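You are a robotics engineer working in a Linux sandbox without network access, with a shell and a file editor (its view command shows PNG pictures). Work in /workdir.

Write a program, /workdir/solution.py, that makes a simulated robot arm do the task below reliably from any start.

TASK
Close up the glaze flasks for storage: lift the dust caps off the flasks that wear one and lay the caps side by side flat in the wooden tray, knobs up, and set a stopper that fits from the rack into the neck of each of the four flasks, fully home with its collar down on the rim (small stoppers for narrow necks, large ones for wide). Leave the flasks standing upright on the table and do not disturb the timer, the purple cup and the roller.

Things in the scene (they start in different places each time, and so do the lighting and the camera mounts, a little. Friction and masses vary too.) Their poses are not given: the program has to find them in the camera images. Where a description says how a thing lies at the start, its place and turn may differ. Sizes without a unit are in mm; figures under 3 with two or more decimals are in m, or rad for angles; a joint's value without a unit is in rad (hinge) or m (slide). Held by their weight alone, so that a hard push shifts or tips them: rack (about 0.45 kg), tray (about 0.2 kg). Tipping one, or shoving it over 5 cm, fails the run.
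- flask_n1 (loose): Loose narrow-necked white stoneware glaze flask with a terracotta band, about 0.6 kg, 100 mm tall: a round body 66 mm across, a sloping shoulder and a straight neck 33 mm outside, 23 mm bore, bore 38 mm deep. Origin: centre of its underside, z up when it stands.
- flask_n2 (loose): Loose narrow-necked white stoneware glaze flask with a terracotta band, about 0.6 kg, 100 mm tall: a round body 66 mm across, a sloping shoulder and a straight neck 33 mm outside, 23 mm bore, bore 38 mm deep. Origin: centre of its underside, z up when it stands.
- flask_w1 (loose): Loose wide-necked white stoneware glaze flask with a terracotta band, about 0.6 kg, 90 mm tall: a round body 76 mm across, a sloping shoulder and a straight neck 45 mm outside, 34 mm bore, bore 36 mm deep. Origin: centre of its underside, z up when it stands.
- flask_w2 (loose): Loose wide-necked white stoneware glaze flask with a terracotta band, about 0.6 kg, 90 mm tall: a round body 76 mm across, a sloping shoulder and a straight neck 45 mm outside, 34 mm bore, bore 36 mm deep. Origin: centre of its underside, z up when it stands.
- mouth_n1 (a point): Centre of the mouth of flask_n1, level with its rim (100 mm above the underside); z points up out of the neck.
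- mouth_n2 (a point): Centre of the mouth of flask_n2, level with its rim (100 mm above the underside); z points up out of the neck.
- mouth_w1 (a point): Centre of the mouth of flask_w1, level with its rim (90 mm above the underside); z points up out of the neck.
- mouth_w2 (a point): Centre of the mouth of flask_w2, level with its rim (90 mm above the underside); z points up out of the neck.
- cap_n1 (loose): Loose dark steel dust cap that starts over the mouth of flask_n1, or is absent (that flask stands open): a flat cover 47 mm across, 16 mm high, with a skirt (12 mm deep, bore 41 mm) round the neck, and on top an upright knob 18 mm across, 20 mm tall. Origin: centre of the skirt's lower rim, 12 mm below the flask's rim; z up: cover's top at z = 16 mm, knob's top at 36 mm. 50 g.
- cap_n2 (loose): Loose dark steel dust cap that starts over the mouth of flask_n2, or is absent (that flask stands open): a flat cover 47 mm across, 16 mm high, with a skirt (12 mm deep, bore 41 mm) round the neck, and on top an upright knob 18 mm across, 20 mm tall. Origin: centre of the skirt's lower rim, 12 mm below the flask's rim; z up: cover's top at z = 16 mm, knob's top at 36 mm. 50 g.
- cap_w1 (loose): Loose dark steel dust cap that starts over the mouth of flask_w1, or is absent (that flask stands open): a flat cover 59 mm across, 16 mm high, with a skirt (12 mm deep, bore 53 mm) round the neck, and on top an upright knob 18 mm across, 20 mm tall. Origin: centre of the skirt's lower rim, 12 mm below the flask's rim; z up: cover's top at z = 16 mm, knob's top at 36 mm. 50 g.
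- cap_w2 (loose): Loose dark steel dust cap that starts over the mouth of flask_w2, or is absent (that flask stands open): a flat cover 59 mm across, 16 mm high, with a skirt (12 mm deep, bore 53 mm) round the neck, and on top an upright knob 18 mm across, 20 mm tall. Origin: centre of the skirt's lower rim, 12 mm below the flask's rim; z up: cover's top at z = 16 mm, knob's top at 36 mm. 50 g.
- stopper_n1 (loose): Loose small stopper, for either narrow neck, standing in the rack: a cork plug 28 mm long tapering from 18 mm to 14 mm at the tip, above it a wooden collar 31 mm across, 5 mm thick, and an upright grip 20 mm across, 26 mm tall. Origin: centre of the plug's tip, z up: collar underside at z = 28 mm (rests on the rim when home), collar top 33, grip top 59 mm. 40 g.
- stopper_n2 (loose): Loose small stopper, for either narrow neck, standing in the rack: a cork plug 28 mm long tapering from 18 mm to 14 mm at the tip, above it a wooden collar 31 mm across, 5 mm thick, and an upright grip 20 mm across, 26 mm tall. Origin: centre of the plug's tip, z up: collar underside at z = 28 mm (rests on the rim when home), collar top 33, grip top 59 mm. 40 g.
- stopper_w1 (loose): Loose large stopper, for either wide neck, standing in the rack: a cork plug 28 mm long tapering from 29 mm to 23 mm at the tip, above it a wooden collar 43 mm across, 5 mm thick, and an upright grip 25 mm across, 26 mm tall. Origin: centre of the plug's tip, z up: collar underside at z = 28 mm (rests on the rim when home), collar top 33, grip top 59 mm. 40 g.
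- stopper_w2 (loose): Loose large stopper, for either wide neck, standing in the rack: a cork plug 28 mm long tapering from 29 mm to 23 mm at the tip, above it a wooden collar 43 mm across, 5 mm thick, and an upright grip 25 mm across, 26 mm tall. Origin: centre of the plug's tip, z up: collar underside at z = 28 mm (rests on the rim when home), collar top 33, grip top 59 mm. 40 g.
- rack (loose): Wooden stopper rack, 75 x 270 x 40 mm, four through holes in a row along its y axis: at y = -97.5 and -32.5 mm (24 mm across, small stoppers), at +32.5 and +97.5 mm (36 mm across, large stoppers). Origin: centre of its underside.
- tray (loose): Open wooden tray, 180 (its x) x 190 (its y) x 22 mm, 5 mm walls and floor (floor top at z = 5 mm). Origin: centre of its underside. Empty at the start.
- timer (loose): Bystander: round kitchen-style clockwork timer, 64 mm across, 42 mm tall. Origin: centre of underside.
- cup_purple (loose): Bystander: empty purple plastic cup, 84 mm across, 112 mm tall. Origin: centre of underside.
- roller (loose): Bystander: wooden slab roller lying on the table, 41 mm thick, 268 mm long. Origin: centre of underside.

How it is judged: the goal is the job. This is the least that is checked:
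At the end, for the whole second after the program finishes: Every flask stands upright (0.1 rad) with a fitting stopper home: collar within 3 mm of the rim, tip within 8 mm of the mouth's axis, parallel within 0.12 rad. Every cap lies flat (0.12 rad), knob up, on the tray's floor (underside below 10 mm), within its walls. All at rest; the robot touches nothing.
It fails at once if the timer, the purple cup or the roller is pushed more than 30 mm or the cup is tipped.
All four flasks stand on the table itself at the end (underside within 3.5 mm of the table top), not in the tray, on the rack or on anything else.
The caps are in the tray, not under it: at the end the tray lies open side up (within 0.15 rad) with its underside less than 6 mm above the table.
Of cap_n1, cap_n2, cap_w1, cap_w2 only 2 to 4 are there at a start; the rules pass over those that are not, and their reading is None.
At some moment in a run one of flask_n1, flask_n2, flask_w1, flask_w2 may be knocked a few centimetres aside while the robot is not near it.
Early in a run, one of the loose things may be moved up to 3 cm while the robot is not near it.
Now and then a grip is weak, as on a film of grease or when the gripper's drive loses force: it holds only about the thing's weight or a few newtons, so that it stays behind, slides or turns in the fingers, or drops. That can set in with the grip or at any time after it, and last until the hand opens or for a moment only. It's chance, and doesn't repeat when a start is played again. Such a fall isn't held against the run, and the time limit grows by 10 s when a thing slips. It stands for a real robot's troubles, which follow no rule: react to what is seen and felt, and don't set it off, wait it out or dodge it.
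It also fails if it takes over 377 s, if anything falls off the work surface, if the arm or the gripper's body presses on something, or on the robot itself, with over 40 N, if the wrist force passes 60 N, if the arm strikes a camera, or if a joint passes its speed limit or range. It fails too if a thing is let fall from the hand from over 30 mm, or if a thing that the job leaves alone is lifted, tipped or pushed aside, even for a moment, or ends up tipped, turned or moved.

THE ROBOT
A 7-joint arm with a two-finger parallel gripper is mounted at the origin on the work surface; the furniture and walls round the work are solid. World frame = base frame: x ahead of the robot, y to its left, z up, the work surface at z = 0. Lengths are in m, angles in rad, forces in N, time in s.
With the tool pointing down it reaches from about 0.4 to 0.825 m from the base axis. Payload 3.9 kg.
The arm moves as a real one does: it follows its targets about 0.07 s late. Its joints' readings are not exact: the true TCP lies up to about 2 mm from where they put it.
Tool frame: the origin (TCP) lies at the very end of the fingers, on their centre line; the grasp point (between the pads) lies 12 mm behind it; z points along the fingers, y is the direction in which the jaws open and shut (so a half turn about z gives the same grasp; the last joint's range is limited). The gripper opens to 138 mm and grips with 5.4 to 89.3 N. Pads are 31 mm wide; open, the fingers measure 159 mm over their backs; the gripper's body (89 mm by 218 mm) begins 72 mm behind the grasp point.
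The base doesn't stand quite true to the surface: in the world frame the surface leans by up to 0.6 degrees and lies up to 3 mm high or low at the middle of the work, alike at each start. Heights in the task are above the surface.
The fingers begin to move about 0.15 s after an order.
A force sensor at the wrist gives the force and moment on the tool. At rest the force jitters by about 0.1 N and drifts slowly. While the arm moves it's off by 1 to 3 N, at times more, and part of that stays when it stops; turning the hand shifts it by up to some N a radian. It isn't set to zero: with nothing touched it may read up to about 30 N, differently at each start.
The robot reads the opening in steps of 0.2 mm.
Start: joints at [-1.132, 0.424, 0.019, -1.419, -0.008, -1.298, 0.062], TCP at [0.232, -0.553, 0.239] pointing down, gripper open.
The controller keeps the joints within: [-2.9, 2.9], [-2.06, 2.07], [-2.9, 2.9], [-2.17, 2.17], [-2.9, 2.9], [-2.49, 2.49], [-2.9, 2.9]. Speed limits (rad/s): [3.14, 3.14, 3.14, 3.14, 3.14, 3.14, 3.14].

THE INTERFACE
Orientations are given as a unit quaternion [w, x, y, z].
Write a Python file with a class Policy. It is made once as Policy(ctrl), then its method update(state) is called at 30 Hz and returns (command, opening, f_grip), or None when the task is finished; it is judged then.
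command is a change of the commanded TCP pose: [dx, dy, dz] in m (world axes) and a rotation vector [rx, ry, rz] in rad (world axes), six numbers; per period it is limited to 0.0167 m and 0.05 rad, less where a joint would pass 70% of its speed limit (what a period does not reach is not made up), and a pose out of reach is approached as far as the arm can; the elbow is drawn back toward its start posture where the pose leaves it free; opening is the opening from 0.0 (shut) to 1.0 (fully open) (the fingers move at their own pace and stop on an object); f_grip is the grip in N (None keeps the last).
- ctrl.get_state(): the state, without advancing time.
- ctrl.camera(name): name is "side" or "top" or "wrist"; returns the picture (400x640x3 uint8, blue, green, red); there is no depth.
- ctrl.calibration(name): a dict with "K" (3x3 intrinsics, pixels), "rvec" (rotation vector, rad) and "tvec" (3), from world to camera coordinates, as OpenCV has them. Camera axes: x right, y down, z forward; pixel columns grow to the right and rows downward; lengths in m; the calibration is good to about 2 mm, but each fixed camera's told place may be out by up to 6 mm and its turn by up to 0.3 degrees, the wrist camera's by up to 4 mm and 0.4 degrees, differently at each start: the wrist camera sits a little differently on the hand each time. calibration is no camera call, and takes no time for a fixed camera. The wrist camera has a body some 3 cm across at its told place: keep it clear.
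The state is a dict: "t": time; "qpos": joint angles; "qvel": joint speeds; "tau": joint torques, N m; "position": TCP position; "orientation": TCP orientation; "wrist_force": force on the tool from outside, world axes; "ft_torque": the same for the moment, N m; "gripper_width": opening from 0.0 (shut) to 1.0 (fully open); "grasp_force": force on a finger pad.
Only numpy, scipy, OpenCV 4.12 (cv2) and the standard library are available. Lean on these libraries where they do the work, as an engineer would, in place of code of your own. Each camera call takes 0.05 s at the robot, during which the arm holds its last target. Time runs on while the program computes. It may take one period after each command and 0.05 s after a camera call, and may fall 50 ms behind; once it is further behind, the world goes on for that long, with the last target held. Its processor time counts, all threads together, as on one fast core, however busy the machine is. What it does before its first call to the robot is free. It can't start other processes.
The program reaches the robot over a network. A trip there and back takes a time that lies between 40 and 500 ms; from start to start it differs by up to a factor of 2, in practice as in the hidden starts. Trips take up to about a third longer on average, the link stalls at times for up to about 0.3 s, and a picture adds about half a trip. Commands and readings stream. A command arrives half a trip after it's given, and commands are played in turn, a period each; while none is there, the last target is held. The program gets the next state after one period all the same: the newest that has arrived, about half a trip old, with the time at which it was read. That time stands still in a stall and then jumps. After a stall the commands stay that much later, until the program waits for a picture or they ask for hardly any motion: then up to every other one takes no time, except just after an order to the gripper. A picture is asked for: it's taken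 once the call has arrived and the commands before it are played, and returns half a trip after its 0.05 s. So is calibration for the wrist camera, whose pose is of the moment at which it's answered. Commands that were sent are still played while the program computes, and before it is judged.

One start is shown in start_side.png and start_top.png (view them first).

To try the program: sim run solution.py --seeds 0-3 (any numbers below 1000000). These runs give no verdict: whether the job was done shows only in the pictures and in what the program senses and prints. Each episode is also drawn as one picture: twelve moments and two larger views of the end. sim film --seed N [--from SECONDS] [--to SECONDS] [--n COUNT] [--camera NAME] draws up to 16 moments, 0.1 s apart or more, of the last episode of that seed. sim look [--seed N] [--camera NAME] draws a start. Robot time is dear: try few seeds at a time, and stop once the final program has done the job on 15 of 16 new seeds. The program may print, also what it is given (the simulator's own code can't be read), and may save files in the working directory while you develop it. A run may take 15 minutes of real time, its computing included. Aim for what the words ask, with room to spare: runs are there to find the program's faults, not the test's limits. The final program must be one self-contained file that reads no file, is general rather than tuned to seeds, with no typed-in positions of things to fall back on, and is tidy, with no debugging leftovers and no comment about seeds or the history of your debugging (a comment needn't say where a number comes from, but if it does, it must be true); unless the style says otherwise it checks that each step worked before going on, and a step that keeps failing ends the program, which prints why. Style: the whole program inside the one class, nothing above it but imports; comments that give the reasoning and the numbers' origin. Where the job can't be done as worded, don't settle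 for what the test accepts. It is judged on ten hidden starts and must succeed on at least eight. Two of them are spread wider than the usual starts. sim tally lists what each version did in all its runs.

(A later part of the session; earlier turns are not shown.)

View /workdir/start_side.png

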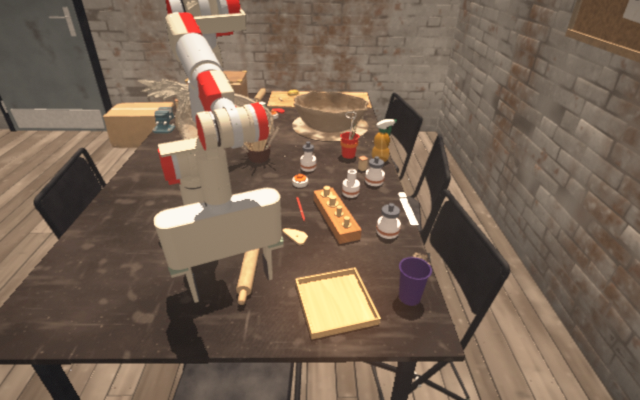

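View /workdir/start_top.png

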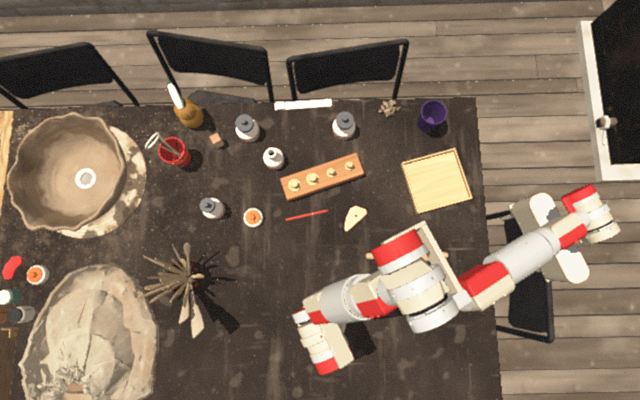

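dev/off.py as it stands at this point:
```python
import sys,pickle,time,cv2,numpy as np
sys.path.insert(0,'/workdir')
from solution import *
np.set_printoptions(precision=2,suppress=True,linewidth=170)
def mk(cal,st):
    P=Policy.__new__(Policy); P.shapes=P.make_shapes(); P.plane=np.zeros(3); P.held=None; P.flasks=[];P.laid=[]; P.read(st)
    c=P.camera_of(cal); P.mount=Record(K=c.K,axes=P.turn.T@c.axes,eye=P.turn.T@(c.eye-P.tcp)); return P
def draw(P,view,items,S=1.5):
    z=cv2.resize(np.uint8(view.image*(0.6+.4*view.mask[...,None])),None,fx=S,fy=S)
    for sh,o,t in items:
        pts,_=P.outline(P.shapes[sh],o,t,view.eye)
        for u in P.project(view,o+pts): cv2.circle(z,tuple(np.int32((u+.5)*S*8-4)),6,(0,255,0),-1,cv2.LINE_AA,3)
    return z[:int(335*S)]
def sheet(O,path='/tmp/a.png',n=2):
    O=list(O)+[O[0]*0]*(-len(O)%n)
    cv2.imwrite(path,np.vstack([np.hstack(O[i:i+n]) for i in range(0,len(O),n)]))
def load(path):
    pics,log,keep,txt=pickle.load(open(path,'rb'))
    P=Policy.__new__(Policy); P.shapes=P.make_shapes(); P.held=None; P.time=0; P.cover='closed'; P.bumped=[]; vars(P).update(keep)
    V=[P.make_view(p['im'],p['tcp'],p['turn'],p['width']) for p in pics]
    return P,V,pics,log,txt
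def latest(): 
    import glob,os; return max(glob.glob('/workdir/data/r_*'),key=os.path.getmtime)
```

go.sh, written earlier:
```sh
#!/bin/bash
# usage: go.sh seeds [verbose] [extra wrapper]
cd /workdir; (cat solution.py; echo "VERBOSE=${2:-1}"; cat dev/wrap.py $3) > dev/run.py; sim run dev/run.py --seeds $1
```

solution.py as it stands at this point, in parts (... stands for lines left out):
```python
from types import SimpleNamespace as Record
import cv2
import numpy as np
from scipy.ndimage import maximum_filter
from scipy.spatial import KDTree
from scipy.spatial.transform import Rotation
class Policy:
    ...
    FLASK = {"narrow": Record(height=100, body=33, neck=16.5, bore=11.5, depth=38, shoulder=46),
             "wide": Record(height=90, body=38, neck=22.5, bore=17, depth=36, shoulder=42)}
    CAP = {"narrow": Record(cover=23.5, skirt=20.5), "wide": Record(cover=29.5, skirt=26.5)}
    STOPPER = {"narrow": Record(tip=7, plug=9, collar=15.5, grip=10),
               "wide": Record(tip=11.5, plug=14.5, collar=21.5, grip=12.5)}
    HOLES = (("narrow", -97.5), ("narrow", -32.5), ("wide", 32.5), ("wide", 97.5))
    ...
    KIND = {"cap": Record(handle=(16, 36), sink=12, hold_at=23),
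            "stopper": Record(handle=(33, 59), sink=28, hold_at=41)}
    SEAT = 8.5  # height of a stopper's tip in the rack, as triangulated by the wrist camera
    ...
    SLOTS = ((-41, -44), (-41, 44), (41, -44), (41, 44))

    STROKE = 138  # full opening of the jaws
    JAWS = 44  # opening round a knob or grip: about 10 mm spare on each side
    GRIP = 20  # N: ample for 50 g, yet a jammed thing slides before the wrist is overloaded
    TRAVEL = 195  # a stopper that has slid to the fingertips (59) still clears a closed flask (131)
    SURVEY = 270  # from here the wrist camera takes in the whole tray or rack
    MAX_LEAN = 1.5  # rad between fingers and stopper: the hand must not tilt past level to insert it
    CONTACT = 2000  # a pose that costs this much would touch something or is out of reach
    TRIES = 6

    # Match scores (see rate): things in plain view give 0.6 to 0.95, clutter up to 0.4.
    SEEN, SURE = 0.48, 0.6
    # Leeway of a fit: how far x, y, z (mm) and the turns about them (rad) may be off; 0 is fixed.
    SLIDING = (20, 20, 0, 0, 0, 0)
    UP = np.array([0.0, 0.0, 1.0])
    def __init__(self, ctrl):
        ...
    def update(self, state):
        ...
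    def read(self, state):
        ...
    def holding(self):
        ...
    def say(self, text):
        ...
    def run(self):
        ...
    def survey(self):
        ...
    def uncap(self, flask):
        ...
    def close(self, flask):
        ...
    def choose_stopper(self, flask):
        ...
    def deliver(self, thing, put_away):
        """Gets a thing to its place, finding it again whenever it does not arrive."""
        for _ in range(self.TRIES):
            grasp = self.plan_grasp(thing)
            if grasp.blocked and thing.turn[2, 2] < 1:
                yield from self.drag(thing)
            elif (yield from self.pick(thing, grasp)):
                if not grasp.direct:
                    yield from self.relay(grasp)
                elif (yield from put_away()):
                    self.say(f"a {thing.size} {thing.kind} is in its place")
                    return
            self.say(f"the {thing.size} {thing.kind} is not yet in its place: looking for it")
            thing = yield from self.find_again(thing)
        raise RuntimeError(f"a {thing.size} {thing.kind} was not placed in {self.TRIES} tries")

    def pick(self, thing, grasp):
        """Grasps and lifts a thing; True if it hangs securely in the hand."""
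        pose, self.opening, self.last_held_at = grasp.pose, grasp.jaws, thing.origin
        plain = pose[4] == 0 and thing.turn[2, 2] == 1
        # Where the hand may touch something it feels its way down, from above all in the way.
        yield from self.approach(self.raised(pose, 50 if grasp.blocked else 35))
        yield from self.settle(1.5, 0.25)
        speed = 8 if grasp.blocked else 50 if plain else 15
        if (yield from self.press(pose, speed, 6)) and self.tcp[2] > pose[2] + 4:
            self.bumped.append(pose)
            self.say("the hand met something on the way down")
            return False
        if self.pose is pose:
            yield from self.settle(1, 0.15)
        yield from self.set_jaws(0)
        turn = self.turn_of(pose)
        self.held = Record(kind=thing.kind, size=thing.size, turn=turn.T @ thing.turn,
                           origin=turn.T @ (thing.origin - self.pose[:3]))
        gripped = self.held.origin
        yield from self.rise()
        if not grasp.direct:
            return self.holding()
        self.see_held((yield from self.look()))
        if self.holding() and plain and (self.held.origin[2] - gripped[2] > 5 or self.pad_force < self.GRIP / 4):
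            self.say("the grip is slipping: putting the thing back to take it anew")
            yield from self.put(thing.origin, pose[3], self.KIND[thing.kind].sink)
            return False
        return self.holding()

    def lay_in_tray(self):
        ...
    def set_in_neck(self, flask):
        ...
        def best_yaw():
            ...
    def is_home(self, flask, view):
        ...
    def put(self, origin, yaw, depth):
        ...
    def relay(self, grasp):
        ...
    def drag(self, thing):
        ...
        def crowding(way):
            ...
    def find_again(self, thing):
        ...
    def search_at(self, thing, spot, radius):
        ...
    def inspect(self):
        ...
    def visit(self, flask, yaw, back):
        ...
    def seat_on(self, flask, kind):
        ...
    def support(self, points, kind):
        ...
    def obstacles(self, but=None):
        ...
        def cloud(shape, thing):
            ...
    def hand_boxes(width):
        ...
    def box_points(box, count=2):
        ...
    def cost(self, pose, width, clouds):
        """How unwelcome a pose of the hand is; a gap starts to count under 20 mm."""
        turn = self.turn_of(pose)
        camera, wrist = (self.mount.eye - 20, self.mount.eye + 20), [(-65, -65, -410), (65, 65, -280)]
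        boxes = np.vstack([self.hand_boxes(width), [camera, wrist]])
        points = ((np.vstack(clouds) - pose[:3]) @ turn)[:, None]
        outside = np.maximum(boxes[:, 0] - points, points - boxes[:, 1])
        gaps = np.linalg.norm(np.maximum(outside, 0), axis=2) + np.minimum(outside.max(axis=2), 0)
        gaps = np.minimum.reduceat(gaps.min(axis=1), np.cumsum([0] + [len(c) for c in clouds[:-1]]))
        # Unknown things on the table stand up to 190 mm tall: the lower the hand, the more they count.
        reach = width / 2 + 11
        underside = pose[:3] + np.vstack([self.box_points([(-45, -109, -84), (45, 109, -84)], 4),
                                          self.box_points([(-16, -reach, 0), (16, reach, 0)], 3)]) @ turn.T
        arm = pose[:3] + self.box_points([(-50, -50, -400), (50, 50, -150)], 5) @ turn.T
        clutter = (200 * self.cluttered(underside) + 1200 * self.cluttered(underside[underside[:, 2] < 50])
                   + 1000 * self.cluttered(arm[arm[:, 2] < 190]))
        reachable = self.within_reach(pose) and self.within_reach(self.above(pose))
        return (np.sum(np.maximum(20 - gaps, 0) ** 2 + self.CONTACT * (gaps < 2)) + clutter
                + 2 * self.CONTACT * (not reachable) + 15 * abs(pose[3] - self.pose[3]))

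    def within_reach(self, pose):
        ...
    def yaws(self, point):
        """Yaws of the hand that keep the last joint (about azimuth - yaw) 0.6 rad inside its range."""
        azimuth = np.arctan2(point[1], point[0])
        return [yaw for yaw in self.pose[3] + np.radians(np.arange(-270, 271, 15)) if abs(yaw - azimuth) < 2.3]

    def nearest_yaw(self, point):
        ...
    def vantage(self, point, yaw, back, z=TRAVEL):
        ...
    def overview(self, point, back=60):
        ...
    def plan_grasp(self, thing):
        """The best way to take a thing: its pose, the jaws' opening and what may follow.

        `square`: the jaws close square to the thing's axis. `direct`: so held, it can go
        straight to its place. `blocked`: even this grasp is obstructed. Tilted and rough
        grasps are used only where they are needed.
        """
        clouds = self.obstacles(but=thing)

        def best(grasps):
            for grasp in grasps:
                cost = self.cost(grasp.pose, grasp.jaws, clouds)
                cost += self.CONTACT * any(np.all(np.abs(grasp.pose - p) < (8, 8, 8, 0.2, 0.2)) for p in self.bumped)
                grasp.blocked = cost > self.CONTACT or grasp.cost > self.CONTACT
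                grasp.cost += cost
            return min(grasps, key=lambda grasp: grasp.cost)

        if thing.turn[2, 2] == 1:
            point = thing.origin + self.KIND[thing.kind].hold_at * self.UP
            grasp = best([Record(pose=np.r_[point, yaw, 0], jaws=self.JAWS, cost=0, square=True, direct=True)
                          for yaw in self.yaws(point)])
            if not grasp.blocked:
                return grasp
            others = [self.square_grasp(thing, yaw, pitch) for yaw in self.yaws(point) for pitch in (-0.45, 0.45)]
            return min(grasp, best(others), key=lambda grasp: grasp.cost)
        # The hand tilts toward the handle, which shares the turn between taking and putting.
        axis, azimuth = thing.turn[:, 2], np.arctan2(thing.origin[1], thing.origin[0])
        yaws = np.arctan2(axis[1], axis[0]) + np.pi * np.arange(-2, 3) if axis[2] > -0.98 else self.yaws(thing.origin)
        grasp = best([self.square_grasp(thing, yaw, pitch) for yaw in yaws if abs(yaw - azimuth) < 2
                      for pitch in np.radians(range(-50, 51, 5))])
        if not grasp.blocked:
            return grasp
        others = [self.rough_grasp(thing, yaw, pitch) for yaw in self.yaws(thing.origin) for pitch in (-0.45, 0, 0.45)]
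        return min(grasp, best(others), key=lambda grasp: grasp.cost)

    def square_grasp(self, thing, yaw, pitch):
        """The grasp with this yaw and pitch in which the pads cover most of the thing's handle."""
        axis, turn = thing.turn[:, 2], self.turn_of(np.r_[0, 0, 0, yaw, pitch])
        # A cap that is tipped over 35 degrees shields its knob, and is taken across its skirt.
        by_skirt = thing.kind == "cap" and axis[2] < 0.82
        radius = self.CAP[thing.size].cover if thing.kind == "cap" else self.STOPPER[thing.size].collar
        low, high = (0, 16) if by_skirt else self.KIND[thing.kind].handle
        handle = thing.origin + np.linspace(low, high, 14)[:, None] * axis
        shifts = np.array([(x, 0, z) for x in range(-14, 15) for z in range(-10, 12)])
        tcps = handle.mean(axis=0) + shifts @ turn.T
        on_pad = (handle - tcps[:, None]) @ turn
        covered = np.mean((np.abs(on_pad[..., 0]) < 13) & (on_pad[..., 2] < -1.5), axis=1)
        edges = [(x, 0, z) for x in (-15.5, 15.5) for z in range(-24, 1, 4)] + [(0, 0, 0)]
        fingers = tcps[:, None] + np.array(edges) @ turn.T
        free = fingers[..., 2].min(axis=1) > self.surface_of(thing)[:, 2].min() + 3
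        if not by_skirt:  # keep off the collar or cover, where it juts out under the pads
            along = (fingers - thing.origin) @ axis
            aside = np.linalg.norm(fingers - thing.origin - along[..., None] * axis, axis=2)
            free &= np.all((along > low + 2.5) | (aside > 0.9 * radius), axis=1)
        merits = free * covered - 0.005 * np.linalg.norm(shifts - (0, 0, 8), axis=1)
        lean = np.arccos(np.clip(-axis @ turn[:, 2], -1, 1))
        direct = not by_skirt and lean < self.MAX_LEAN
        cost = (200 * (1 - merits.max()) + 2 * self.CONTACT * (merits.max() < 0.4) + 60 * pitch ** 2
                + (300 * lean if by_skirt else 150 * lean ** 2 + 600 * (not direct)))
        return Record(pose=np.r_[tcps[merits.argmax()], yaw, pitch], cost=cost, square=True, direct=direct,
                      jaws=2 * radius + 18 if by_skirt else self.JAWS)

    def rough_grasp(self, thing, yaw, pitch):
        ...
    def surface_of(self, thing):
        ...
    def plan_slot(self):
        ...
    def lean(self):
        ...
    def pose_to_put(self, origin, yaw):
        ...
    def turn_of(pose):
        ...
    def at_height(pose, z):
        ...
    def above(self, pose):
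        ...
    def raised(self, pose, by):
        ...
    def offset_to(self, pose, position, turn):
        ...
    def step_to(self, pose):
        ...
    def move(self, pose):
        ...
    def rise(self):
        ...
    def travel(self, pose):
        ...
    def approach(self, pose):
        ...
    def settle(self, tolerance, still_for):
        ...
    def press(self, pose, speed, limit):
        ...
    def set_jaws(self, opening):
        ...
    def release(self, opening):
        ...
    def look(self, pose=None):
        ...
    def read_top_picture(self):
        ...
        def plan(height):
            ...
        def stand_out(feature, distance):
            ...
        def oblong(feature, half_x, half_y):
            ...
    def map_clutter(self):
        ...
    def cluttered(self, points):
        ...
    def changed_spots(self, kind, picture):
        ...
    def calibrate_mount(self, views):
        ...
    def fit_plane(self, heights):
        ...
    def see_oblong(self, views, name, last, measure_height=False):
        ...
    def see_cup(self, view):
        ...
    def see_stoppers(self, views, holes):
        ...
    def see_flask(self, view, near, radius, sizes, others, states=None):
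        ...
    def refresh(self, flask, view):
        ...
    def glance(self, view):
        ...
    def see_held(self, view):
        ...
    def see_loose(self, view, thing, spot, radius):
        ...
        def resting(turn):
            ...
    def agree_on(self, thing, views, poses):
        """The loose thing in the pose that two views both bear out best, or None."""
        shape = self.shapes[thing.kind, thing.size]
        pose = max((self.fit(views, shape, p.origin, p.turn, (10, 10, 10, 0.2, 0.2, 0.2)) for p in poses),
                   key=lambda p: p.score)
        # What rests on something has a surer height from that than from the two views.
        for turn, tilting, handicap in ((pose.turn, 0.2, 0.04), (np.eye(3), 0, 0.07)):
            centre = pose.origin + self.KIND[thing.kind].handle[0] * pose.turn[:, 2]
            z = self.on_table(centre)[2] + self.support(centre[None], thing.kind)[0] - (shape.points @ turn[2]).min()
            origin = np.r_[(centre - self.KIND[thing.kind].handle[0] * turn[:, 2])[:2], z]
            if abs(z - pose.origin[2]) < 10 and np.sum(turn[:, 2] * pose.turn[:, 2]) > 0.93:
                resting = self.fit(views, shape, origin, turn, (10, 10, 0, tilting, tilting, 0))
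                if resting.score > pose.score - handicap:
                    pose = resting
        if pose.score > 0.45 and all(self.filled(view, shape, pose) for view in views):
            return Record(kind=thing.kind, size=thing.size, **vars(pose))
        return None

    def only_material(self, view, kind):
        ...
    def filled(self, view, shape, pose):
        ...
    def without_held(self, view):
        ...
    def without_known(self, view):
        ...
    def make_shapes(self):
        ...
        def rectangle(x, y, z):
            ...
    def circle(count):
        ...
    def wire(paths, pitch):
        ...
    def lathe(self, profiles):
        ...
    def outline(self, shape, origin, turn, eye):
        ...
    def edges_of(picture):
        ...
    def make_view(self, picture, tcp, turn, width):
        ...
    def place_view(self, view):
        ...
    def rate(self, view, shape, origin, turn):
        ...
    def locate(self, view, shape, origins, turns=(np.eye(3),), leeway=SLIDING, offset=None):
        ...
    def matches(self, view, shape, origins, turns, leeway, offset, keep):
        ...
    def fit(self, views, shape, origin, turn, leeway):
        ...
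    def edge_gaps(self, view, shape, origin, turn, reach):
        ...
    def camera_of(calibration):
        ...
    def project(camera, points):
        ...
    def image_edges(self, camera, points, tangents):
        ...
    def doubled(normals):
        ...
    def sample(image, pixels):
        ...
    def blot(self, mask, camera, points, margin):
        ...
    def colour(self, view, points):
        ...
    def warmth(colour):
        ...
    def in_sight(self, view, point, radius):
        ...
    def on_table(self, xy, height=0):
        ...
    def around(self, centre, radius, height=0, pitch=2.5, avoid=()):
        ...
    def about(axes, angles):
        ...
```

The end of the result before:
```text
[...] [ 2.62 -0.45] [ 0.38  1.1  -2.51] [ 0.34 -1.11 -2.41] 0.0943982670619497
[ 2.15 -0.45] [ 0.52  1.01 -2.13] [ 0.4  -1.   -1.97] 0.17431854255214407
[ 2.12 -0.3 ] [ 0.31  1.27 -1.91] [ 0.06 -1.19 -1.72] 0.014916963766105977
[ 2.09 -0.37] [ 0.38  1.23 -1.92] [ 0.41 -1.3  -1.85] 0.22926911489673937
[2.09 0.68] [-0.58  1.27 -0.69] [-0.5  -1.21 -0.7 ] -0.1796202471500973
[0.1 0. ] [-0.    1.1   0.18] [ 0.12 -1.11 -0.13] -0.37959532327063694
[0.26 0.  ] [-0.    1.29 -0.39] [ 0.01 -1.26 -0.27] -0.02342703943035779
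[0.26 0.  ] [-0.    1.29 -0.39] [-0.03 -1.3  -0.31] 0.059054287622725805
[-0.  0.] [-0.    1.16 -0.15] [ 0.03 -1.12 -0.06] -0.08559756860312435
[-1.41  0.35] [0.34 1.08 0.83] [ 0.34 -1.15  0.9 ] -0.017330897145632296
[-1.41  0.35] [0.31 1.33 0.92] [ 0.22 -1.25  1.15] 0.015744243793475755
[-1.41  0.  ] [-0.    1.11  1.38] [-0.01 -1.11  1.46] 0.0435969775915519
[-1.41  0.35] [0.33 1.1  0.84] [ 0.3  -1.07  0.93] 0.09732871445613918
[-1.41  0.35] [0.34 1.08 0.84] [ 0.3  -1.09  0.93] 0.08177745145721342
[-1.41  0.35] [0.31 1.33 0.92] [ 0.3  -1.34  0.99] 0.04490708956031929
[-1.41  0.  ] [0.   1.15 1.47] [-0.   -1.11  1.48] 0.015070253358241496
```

```bash
cd /workdir; cat > /tmp/t3.py <<'E'
sys=__import__('sys');sys.path.insert(0,'/workdir/dev')
from off import *
P,V,pics,log,txt=load('data/c4.pkl');P.pose=np.r_[500,0,195,-1,0]
for az,r in ((.7,450),(0,680)):
 for pitch in (-1.4,-1.,1.4):
  print(r,pitch)
  for d in np.radians(range(-135,136,30)):
   for z in (120,250):
    pose=np.r_[r*np.cos(az),r*np.sin(az),z,az+d,pitch];turn=P.turn_of(pose);arm=pose[:3]-343*turn[:,2]-234*P.UP;span=np.linalg.norm(arm)
    if 100<span<900:
      slope=np.arcsin(arm[2]/span)-np.arccos((406**2+span**2-502**2)/(2*406*span));fo=P.about("yz",(np.pi/2-slope,np.arctan2(arm[1],arm[0])))
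      print('  ',round(np.degrees(d)),round(span),Rotation.from_matrix(fo.T@turn@P.about("z",np.pi)).as_euler("ZYZ"),int(P.within_reach(pose)),end='')
   print()
E
python3 /tmp/t3.py
```

```text
450 -1.4
   -135 731 [-0.52  2.1   2.78] 0   -135 733 [-0.59  2.25  2.66] 0
   -105 631 [-0.78  1.81  2.75] 0   -105 633 [-0.83  1.96  2.59] 1
   -75 491 [-1.07  1.53  2.89] 0   -75 493 [-1.08  1.66  2.65] 0
   -45 324 [-1.53  1.39 -3.03] 0   -45 327 [-1.46  1.43  2.83] 0
   -15 161 [-2.2   1.93 -2.48] 0   -15 169 [-2.26  1.39  3.13] 0
   15 161 [2.2  1.93 2.48] 0   15 169 [ 2.26  1.39 -3.13] 0
   45 324 [1.53 1.39 3.03] 0   45 327 [ 1.46  1.43 -2.83] 0
   75 491 [ 1.07  1.53 -2.89] 0   75 493 [ 1.08  1.66 -2.65] 0
   105 631 [ 0.78  1.81 -2.75] 0   105 633 [ 0.83  1.96 -2.59] 1
   135 731 [ 0.52  2.1  -2.78] 0   135 733 [ 0.59  2.25 -2.66] 0
450 -1.0
   -135 689 [-0.41  1.79  2.77] 0   -135 714 [-0.45  2.01  2.67] 0
   -105 598 [-0.66  1.54  2.64] 0   -105 627 [-0.67  1.74  2.48] 1
   -75 473 [-0.97  1.25  2.64] 0   -75 509 [-0.91  1.44  2.37] 1
   -45 327 [-1.47  1.    2.79] 0   -45 378 [-1.22  1.1   2.29] 0
   -15 200 [-2.44  0.95  3.09] 0   -15 275 [-1.75  0.56  2.19] 0
   15 200 [ 2.44  0.95 -3.09] 0   15 275 [ 1.75  0.56 -2.19] 0
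   45 327 [ 1.47  1.   -2.79] 0   45 378 [ 1.22  1.1  -2.29] 0
   75 473 [ 0.97  1.25 -2.64] 0   75 509 [ 0.91  1.44 -2.37] 1
   105 598 [ 0.66  1.54 -2.64] 0   105 627 [ 0.67  1.74 -2.48] 1
   135 689 [ 0.41  1.79 -2.77] 0   135 714 [ 0.45  2.01 -2.67] 0
450 1.4
   -135 324 [ 1.53  1.39 -0.11] 0   -135 327 [1.46 1.43 0.31] 0
   -105 491 [1.07 1.53 0.25] 1   -105 493 [1.08 1.66 0.49] 1
   -75 631 [0.78 1.81 0.39] 1   -75 633 [0.83 1.96 0.55] 1
   -45 731 [0.52 2.1  0.36] 1   -45 733 [0.59 2.25 0.48] 1
   -15 783 [0.2  2.29 0.16] 1   -15 785 [0.23 2.46 0.21] 0
   15 783 [-0.2   2.29 -0.16] 1   15 785 [-0.23  2.46 -0.21] 0
   45 731 [-0.52  2.1  -0.36] 1   45 733 [-0.59  2.25 -0.48] 1
   75 631 [-0.78  1.81 -0.39] 1   75 633 [-0.83  1.96 -0.55] 1
   105 491 [-1.07  1.53 -0.25] 1   105 493 [-1.08  1.66 -0.49] 1
   135 324 [-1.53  1.39  0.11] 0   135 327 [-1.46  1.43 -0.31] 0
680 -1.4

   -105 836 [-1.05  2.03  2.27] 1   -105 837 [-1.13  2.11  2.11] 1
   -75 679 [-1.28  1.58  2.5 ] 1   -75 681 [-1.28  1.64  2.31] 1
   -45 505 [-1.79  1.32  2.83] 0   -45 507 [-1.72  1.27  2.57] 1
   -15 368 [-2.64  1.39  3.14] 0   -15 372 [-2.57  1.08  2.94] 0
   15 368 [ 2.64  1.39 -3.14] 0   15 372 [ 2.57  1.08 -2.94] 0
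   45 505 [ 1.79  1.32 -2.83] 0   45 507 [ 1.72  1.27 -2.57] 1
   75 679 [ 1.28  1.58 -2.5 ] 1   75 681 [ 1.28  1.64 -2.31] 1
   105 836 [ 1.05  2.03 -2.27] 1   105 837 [ 1.13  2.11 -2.11] 1

680 -1.0

   -105 808 [-0.78  1.78  2.29] 1   -105 829 [-0.82  1.93  2.12] 1
   -75 670 [-1.03  1.31  2.28] 1   -75 696 [-0.99  1.44  2.08] 1
   -45 523 [-1.52  0.9   2.42] 1   -45 556 [-1.3   0.95  2.06] 1
   -15 414 [-2.48  0.63  2.84] 0   -15 455 [-1.97  0.4   2.25] 0
   15 414 [ 2.48  0.63 -2.84] 0   15 455 [ 1.97  0.4  -2.25] 0
   45 523 [ 1.52  0.9  -2.42] 1   45 556 [ 1.3   0.95 -2.06] 1
   75 670 [ 1.03  1.31 -2.28] 1   75 696 [ 0.99  1.44 -2.08] 1
   105 808 [ 0.78  1.78 -2.29] 1   105 829 [ 0.82  1.93 -2.12] 1

680 1.4
   -135 505 [1.79 1.32 0.31] 1   -135 507 [1.72 1.27 0.57] 1
   -105 679 [1.28 1.58 0.64] 1   -105 681 [1.28 1.64 0.83] 1
   -75 836 [1.05 2.03 0.87] 1   -75 837 [1.13 2.11 1.03] 1




   75 836 [-1.05  2.03 -0.87] 1   75 837 [-1.13  2.11 -1.03] 1
   105 679 [-1.28  1.58 -0.64] 1   105 681 [-1.28  1.64 -0.83] 1
   135 505 [-1.79  1.32 -0.31] 1   135 507 [-1.72  1.27 -0.57] 1
```

```bash
cd /workdir; cat > /tmp/e.py <<'E'
s=open('solution.py').read()
def rep(a,b):
    global s
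    assert s.count(a)>=1,a
    s=s.replace(a,b)
rep("    MAX_LEAN = 1.5  # rad between fingers and stopper: the hand must not tilt past level to insert it\n",
"""    # Range of the lean (rad) with which a thing can be set upright. One way the hand may tilt
    # until level; the other way the last joint reaches its limit first.
    LEANS = (-1.6, 0.7)
""")
rep("""        lean = np.arccos(np.clip(-axis @ turn[:, 2], -1, 1))
        direct = not by_skirt and lean < self.MAX_LEAN
""","""        lean = np.arctan2(axis @ turn[:, 0], -axis @ turn[:, 2])
        direct = not by_skirt and self.LEANS[0] < lean < self.LEANS[1]
""")
rep("300 * lean if","300 * abs(lean) if")
rep("on_pad[..., 2] < -1.5","on_pad[..., 2] < -1");rep("[:, 2].min() + 3\n        if not by","[:, 2].min() + 2\n        if not by")
rep("if abs(yaw - azimuth) < 2\n","if abs(yaw - azimuth) < 2.5\n")
rep("""self.box_points([(-16, -reach, 0), (16, reach, 0)], 3)]) @ turn.T""","""self.box_points([(-16, -reach, 0), (16, reach, 0)], 3),
                                          self.box_points(camera)]) @ turn.T""")
rep("""        shape = self.shapes[thing.kind, thing.size]
        pose = max((self.fit(views, shape, p.origin, p.turn, (10,""","""        shape = self.shapes[thing.kind, thing.size]
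        if thing.kind == "stopper":  # plug and grip look alike: try the best few end for end as well
            poses = poses + [Record(origin=p.origin + 61 * p.turn[:, 2], turn=p.turn * (1, -1, -1))
                             for p in sorted(poses, key=lambda p: -p.score)[:3]]
        pose = max((self.fit(views, shape, p.origin, p.turn, (10,""")
rep("""        if not grasp.direct:
            return self.holding()
""","""        # The grips measure 0 to 0.5 mm under their size; the plugs differ from them by 2 mm or more.
        if not plain and thing.kind == "stopper" and abs(self.width - 2 * self.STOPPER[thing.size].grip + 0.2) > 1.3:
            grasp.direct = False
        if not grasp.direct:
            return self.holding()
""")
open('solution.py','w').write(s)
E
python3 /tmp/e.py; sed -i '/^# check IK/,$d' /tmp/t.py; python3 /tmp/t.py 2>&1 | grep -v moved; dev/go.sh 4-5 1 "dev/drop.py dev/d1.py"
```

```text
(19, 20) 12 (array([389.26, 276.45,   7.99]), array([ 0.8 , -0.52,  0.31]), np.float64(0.71)) 3.5
     namespace(pose=array([430.22, 249.69,  14.68,   2.56,  -0.26]), cost=np.float64(303.7130523997925), square=True, direct=np.True_, jaws=44, blocked=np.False_) 0.10316658020019531
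         -0.99 [345. 290.  -3.] [[288.0, -0.21], [300.0, 0.05]]
         -0.99 [564. -87.  -3.] [[113.0, -1.79], [118.0, -2.05]]
         -0.99 [662. 100.  -2.] [[175.0, -2.05], [179.0, 2.4]]
         -0.99 [676. -82.  -3.] [[414.0, -2.31], [439.0, 2.14]]
(21, 22) 12 (array([508.5 , 357.8 ,   7.74]), array([ 0.48, -0.82,  0.31]), np.float64(0.75)) 2.8
     namespace(pose=array([531.68, 317.76,  11.71,  -1.05,   0.61]), cost=np.float64(147.17727858410035), square=True, direct=np.True_, jaws=44, blocked=np.False_) 0.10693717002868652
         0.64 [345. 290.  -3.] [[268.0, -1.26], [275.0, -1.0]]
         0.64 [564. -87.  -3.] [[104.0, -0.74], [108.0, -1.0]]
         0.64 [662. 100.  -2.] [[153.0, -0.74], [160.0, -0.48]]
         0.64 [676. -82.  -3.] [[331.0, 1.09], [333.0, 0.83]]
(36, 37) 10 (array([503.54, -51.84,  18.41]), array([ 0.16, -0.96, -0.22]), np.float64(0.65)) 2.9
     namespace(pose=array([506.83, -80.54,   6.84,  -1.  ,  -0.45]), jaws=np.float64(51.461071970304545), square=False, direct=False, cost=np.float64(1426.3483793133798), blocked=np.False_) 0.1843259334564209
(38, 39) 11 (array([505.6 , -51.92,  20.33]), array([ 0.16, -0.96, -0.23]), np.float64(0.67)) 2.5
     namespace(pose=array([509.03, -80.53,   8.16,  -1.  ,  -0.45]), jaws=np.float64(51.174339846672865), square=False, direct=False, cost=np.float64(1499.5084306306521), blocked=np.False_) 0.1847679615020752
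(30, 31) 7 (array([399.2 , 336.52,  19.15]), array([ 0.96, -0.07, -0.25]), np.float64(0.67)) 3.0
     namespace(pose=array([448.58, 333.05,   4.02,  -0.07,   0.44]), cost=np.float64(1442.7618383191639), square=True, direct=np.False_, jaws=44, blocked=np.False_) 0.16707110404968262
(32, 33) 12 (array([461.94, -92.02,  18.15]), array([ 0.84, -0.49, -0.22]), np.float64(0.65)) 4.0
     namespace(pose=array([ 505.07, -116.96,    4.05,   -0.52,    0.35]), cost=np.float64(979.658486429493), square=True, direct=np.False_, jaws=44, blocked=np.False_) 0.08174896240234375
(34, 35) 12 (array([472.39, -96.49,  18.83]), array([ 0.82, -0.52, -0.23]), np.float64(0.66)) 3.0
     namespace(pose=array([ 514.28, -122.99,    2.99,   -0.56,    0.26]), cost=np.float64(1025.368543305966), square=True, direct=np.False_, jaws=44, blocked=np.False_) 0.05318641662597656
(36, 37) 12 (array([496.69, -81.06,  17.77]), array([-0.25, -0.94, -0.22]), np.float64(0.65)) 2.6
     namespace(pose=array([ 483.94, -129.19,    3.55,    1.31,   -0.35]), cost=np.float64(407.4828417583591), square=True, direct=np.True_, jaws=44, blocked=np.False_) 0.11542773246765137
         -1.45 [419. 381.  -4.] [[246.0, -1.52], [261.0, 2.14]]
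         -1.45 [568. 225.  -4.] [[785.0, 1.62], [2988.0, 2.4]]
         -1.45 [ 643. -122.   -3.] [[308.0, -2.31], [338.0, -2.05]]
         -1.45 [624. 135.  -3.] [[315.0, -2.05], [1788.0, -1.0]]
seed 4: ran (290.45 s, 11.7 s of it while the program computed)
  peaks (forces smoothed over 0.04 s; joint_speed as a share of its limit): {'wrist_N': 22.67, 'joint_speed': 0.55}
  printed:
    data/r_21891348.pkl
      24.3 [4] flasks: wide open, narrow capped, narrow open, wide capped
      47.6 [9] a narrow cap is in its place
      75.8 [14] a wide cap is in its place
      88.3 [16] INJECT drop at [412. 244. 195.   1.   0.]
      92.8 [18] the wide stopper is not yet in its place: looking for it
      98.7 [20] found it, tilted by 72 degrees
     106.4 [20] the hand met something on the way down
     106.4 [20] the wide stopper is not yet in its place: looking for it
     115.2 [22] found it, tilted by 72 degrees
     127.4 [22] the hand met something on the way down
     127.4 [22] the wide stopper is not yet in its place: looking for it
     138.1 [24] found it, tilted by 72 degrees
     171.9 [28] a wide stopper is in its place
     196.3 [33] a wide stopper is in its place
     207.2 [35] INJECT drop at [470. -16. 195.  -0.   0.]
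     211.3 [37] the narrow stopper is not yet in its place: looking for it
     217.4 [39] found it, tilted by 100 degrees
     255.8 [43] a narrow stopper is in its place
     281.5 [48] a narrow stopper is in its place
     288.9 [50] done: 2 caps lie in the tray and all four flasks are stoppered
seed 5: stopped at 181.42 s: the arm or the gripper's body pressed on something with over 40 N (arm wrist1 on clay_bag_c0) (181.42 s, 6.53 s of it while the program computed)
  peaks (forces smoothed over 0.04 s; joint_speed as a share of its limit): {'wrist_N': 15.04, 'joint_speed': 0.56}
  printed:
    data/r_21891451.pkl
      21.6 [4] flasks: narrow open, wide capped, wide capped, narrow open
      42.4 [9] a wide cap is in its place
      62.4 [14] a wide cap is in its place
      75.6 [17] INJECT drop at [561. 230. 190.  -1.   0.]
      80.5 [19] a wide stopper is in its place
      93.5 [22] a wide flask has been moved
     105.8 [25] a wide stopper is in its place
     115.2 [27] INJECT drop at [503. 127. 195.   1.   0.]
     118.3 [29] the narrow stopper is not yet in its place: looking for it
     123.5 [31] found it, tilted by 101 degrees
     146.1 [31] the narrow stopper is not yet in its place: looking for it
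     153.0 [33] found it, tilted by 105 degrees
seed 4 drawn, picture: /workdir/pics/film_15_4.png
seed 5 drawn, picture: /workdir/pics/film_15_5.png
2 run
```

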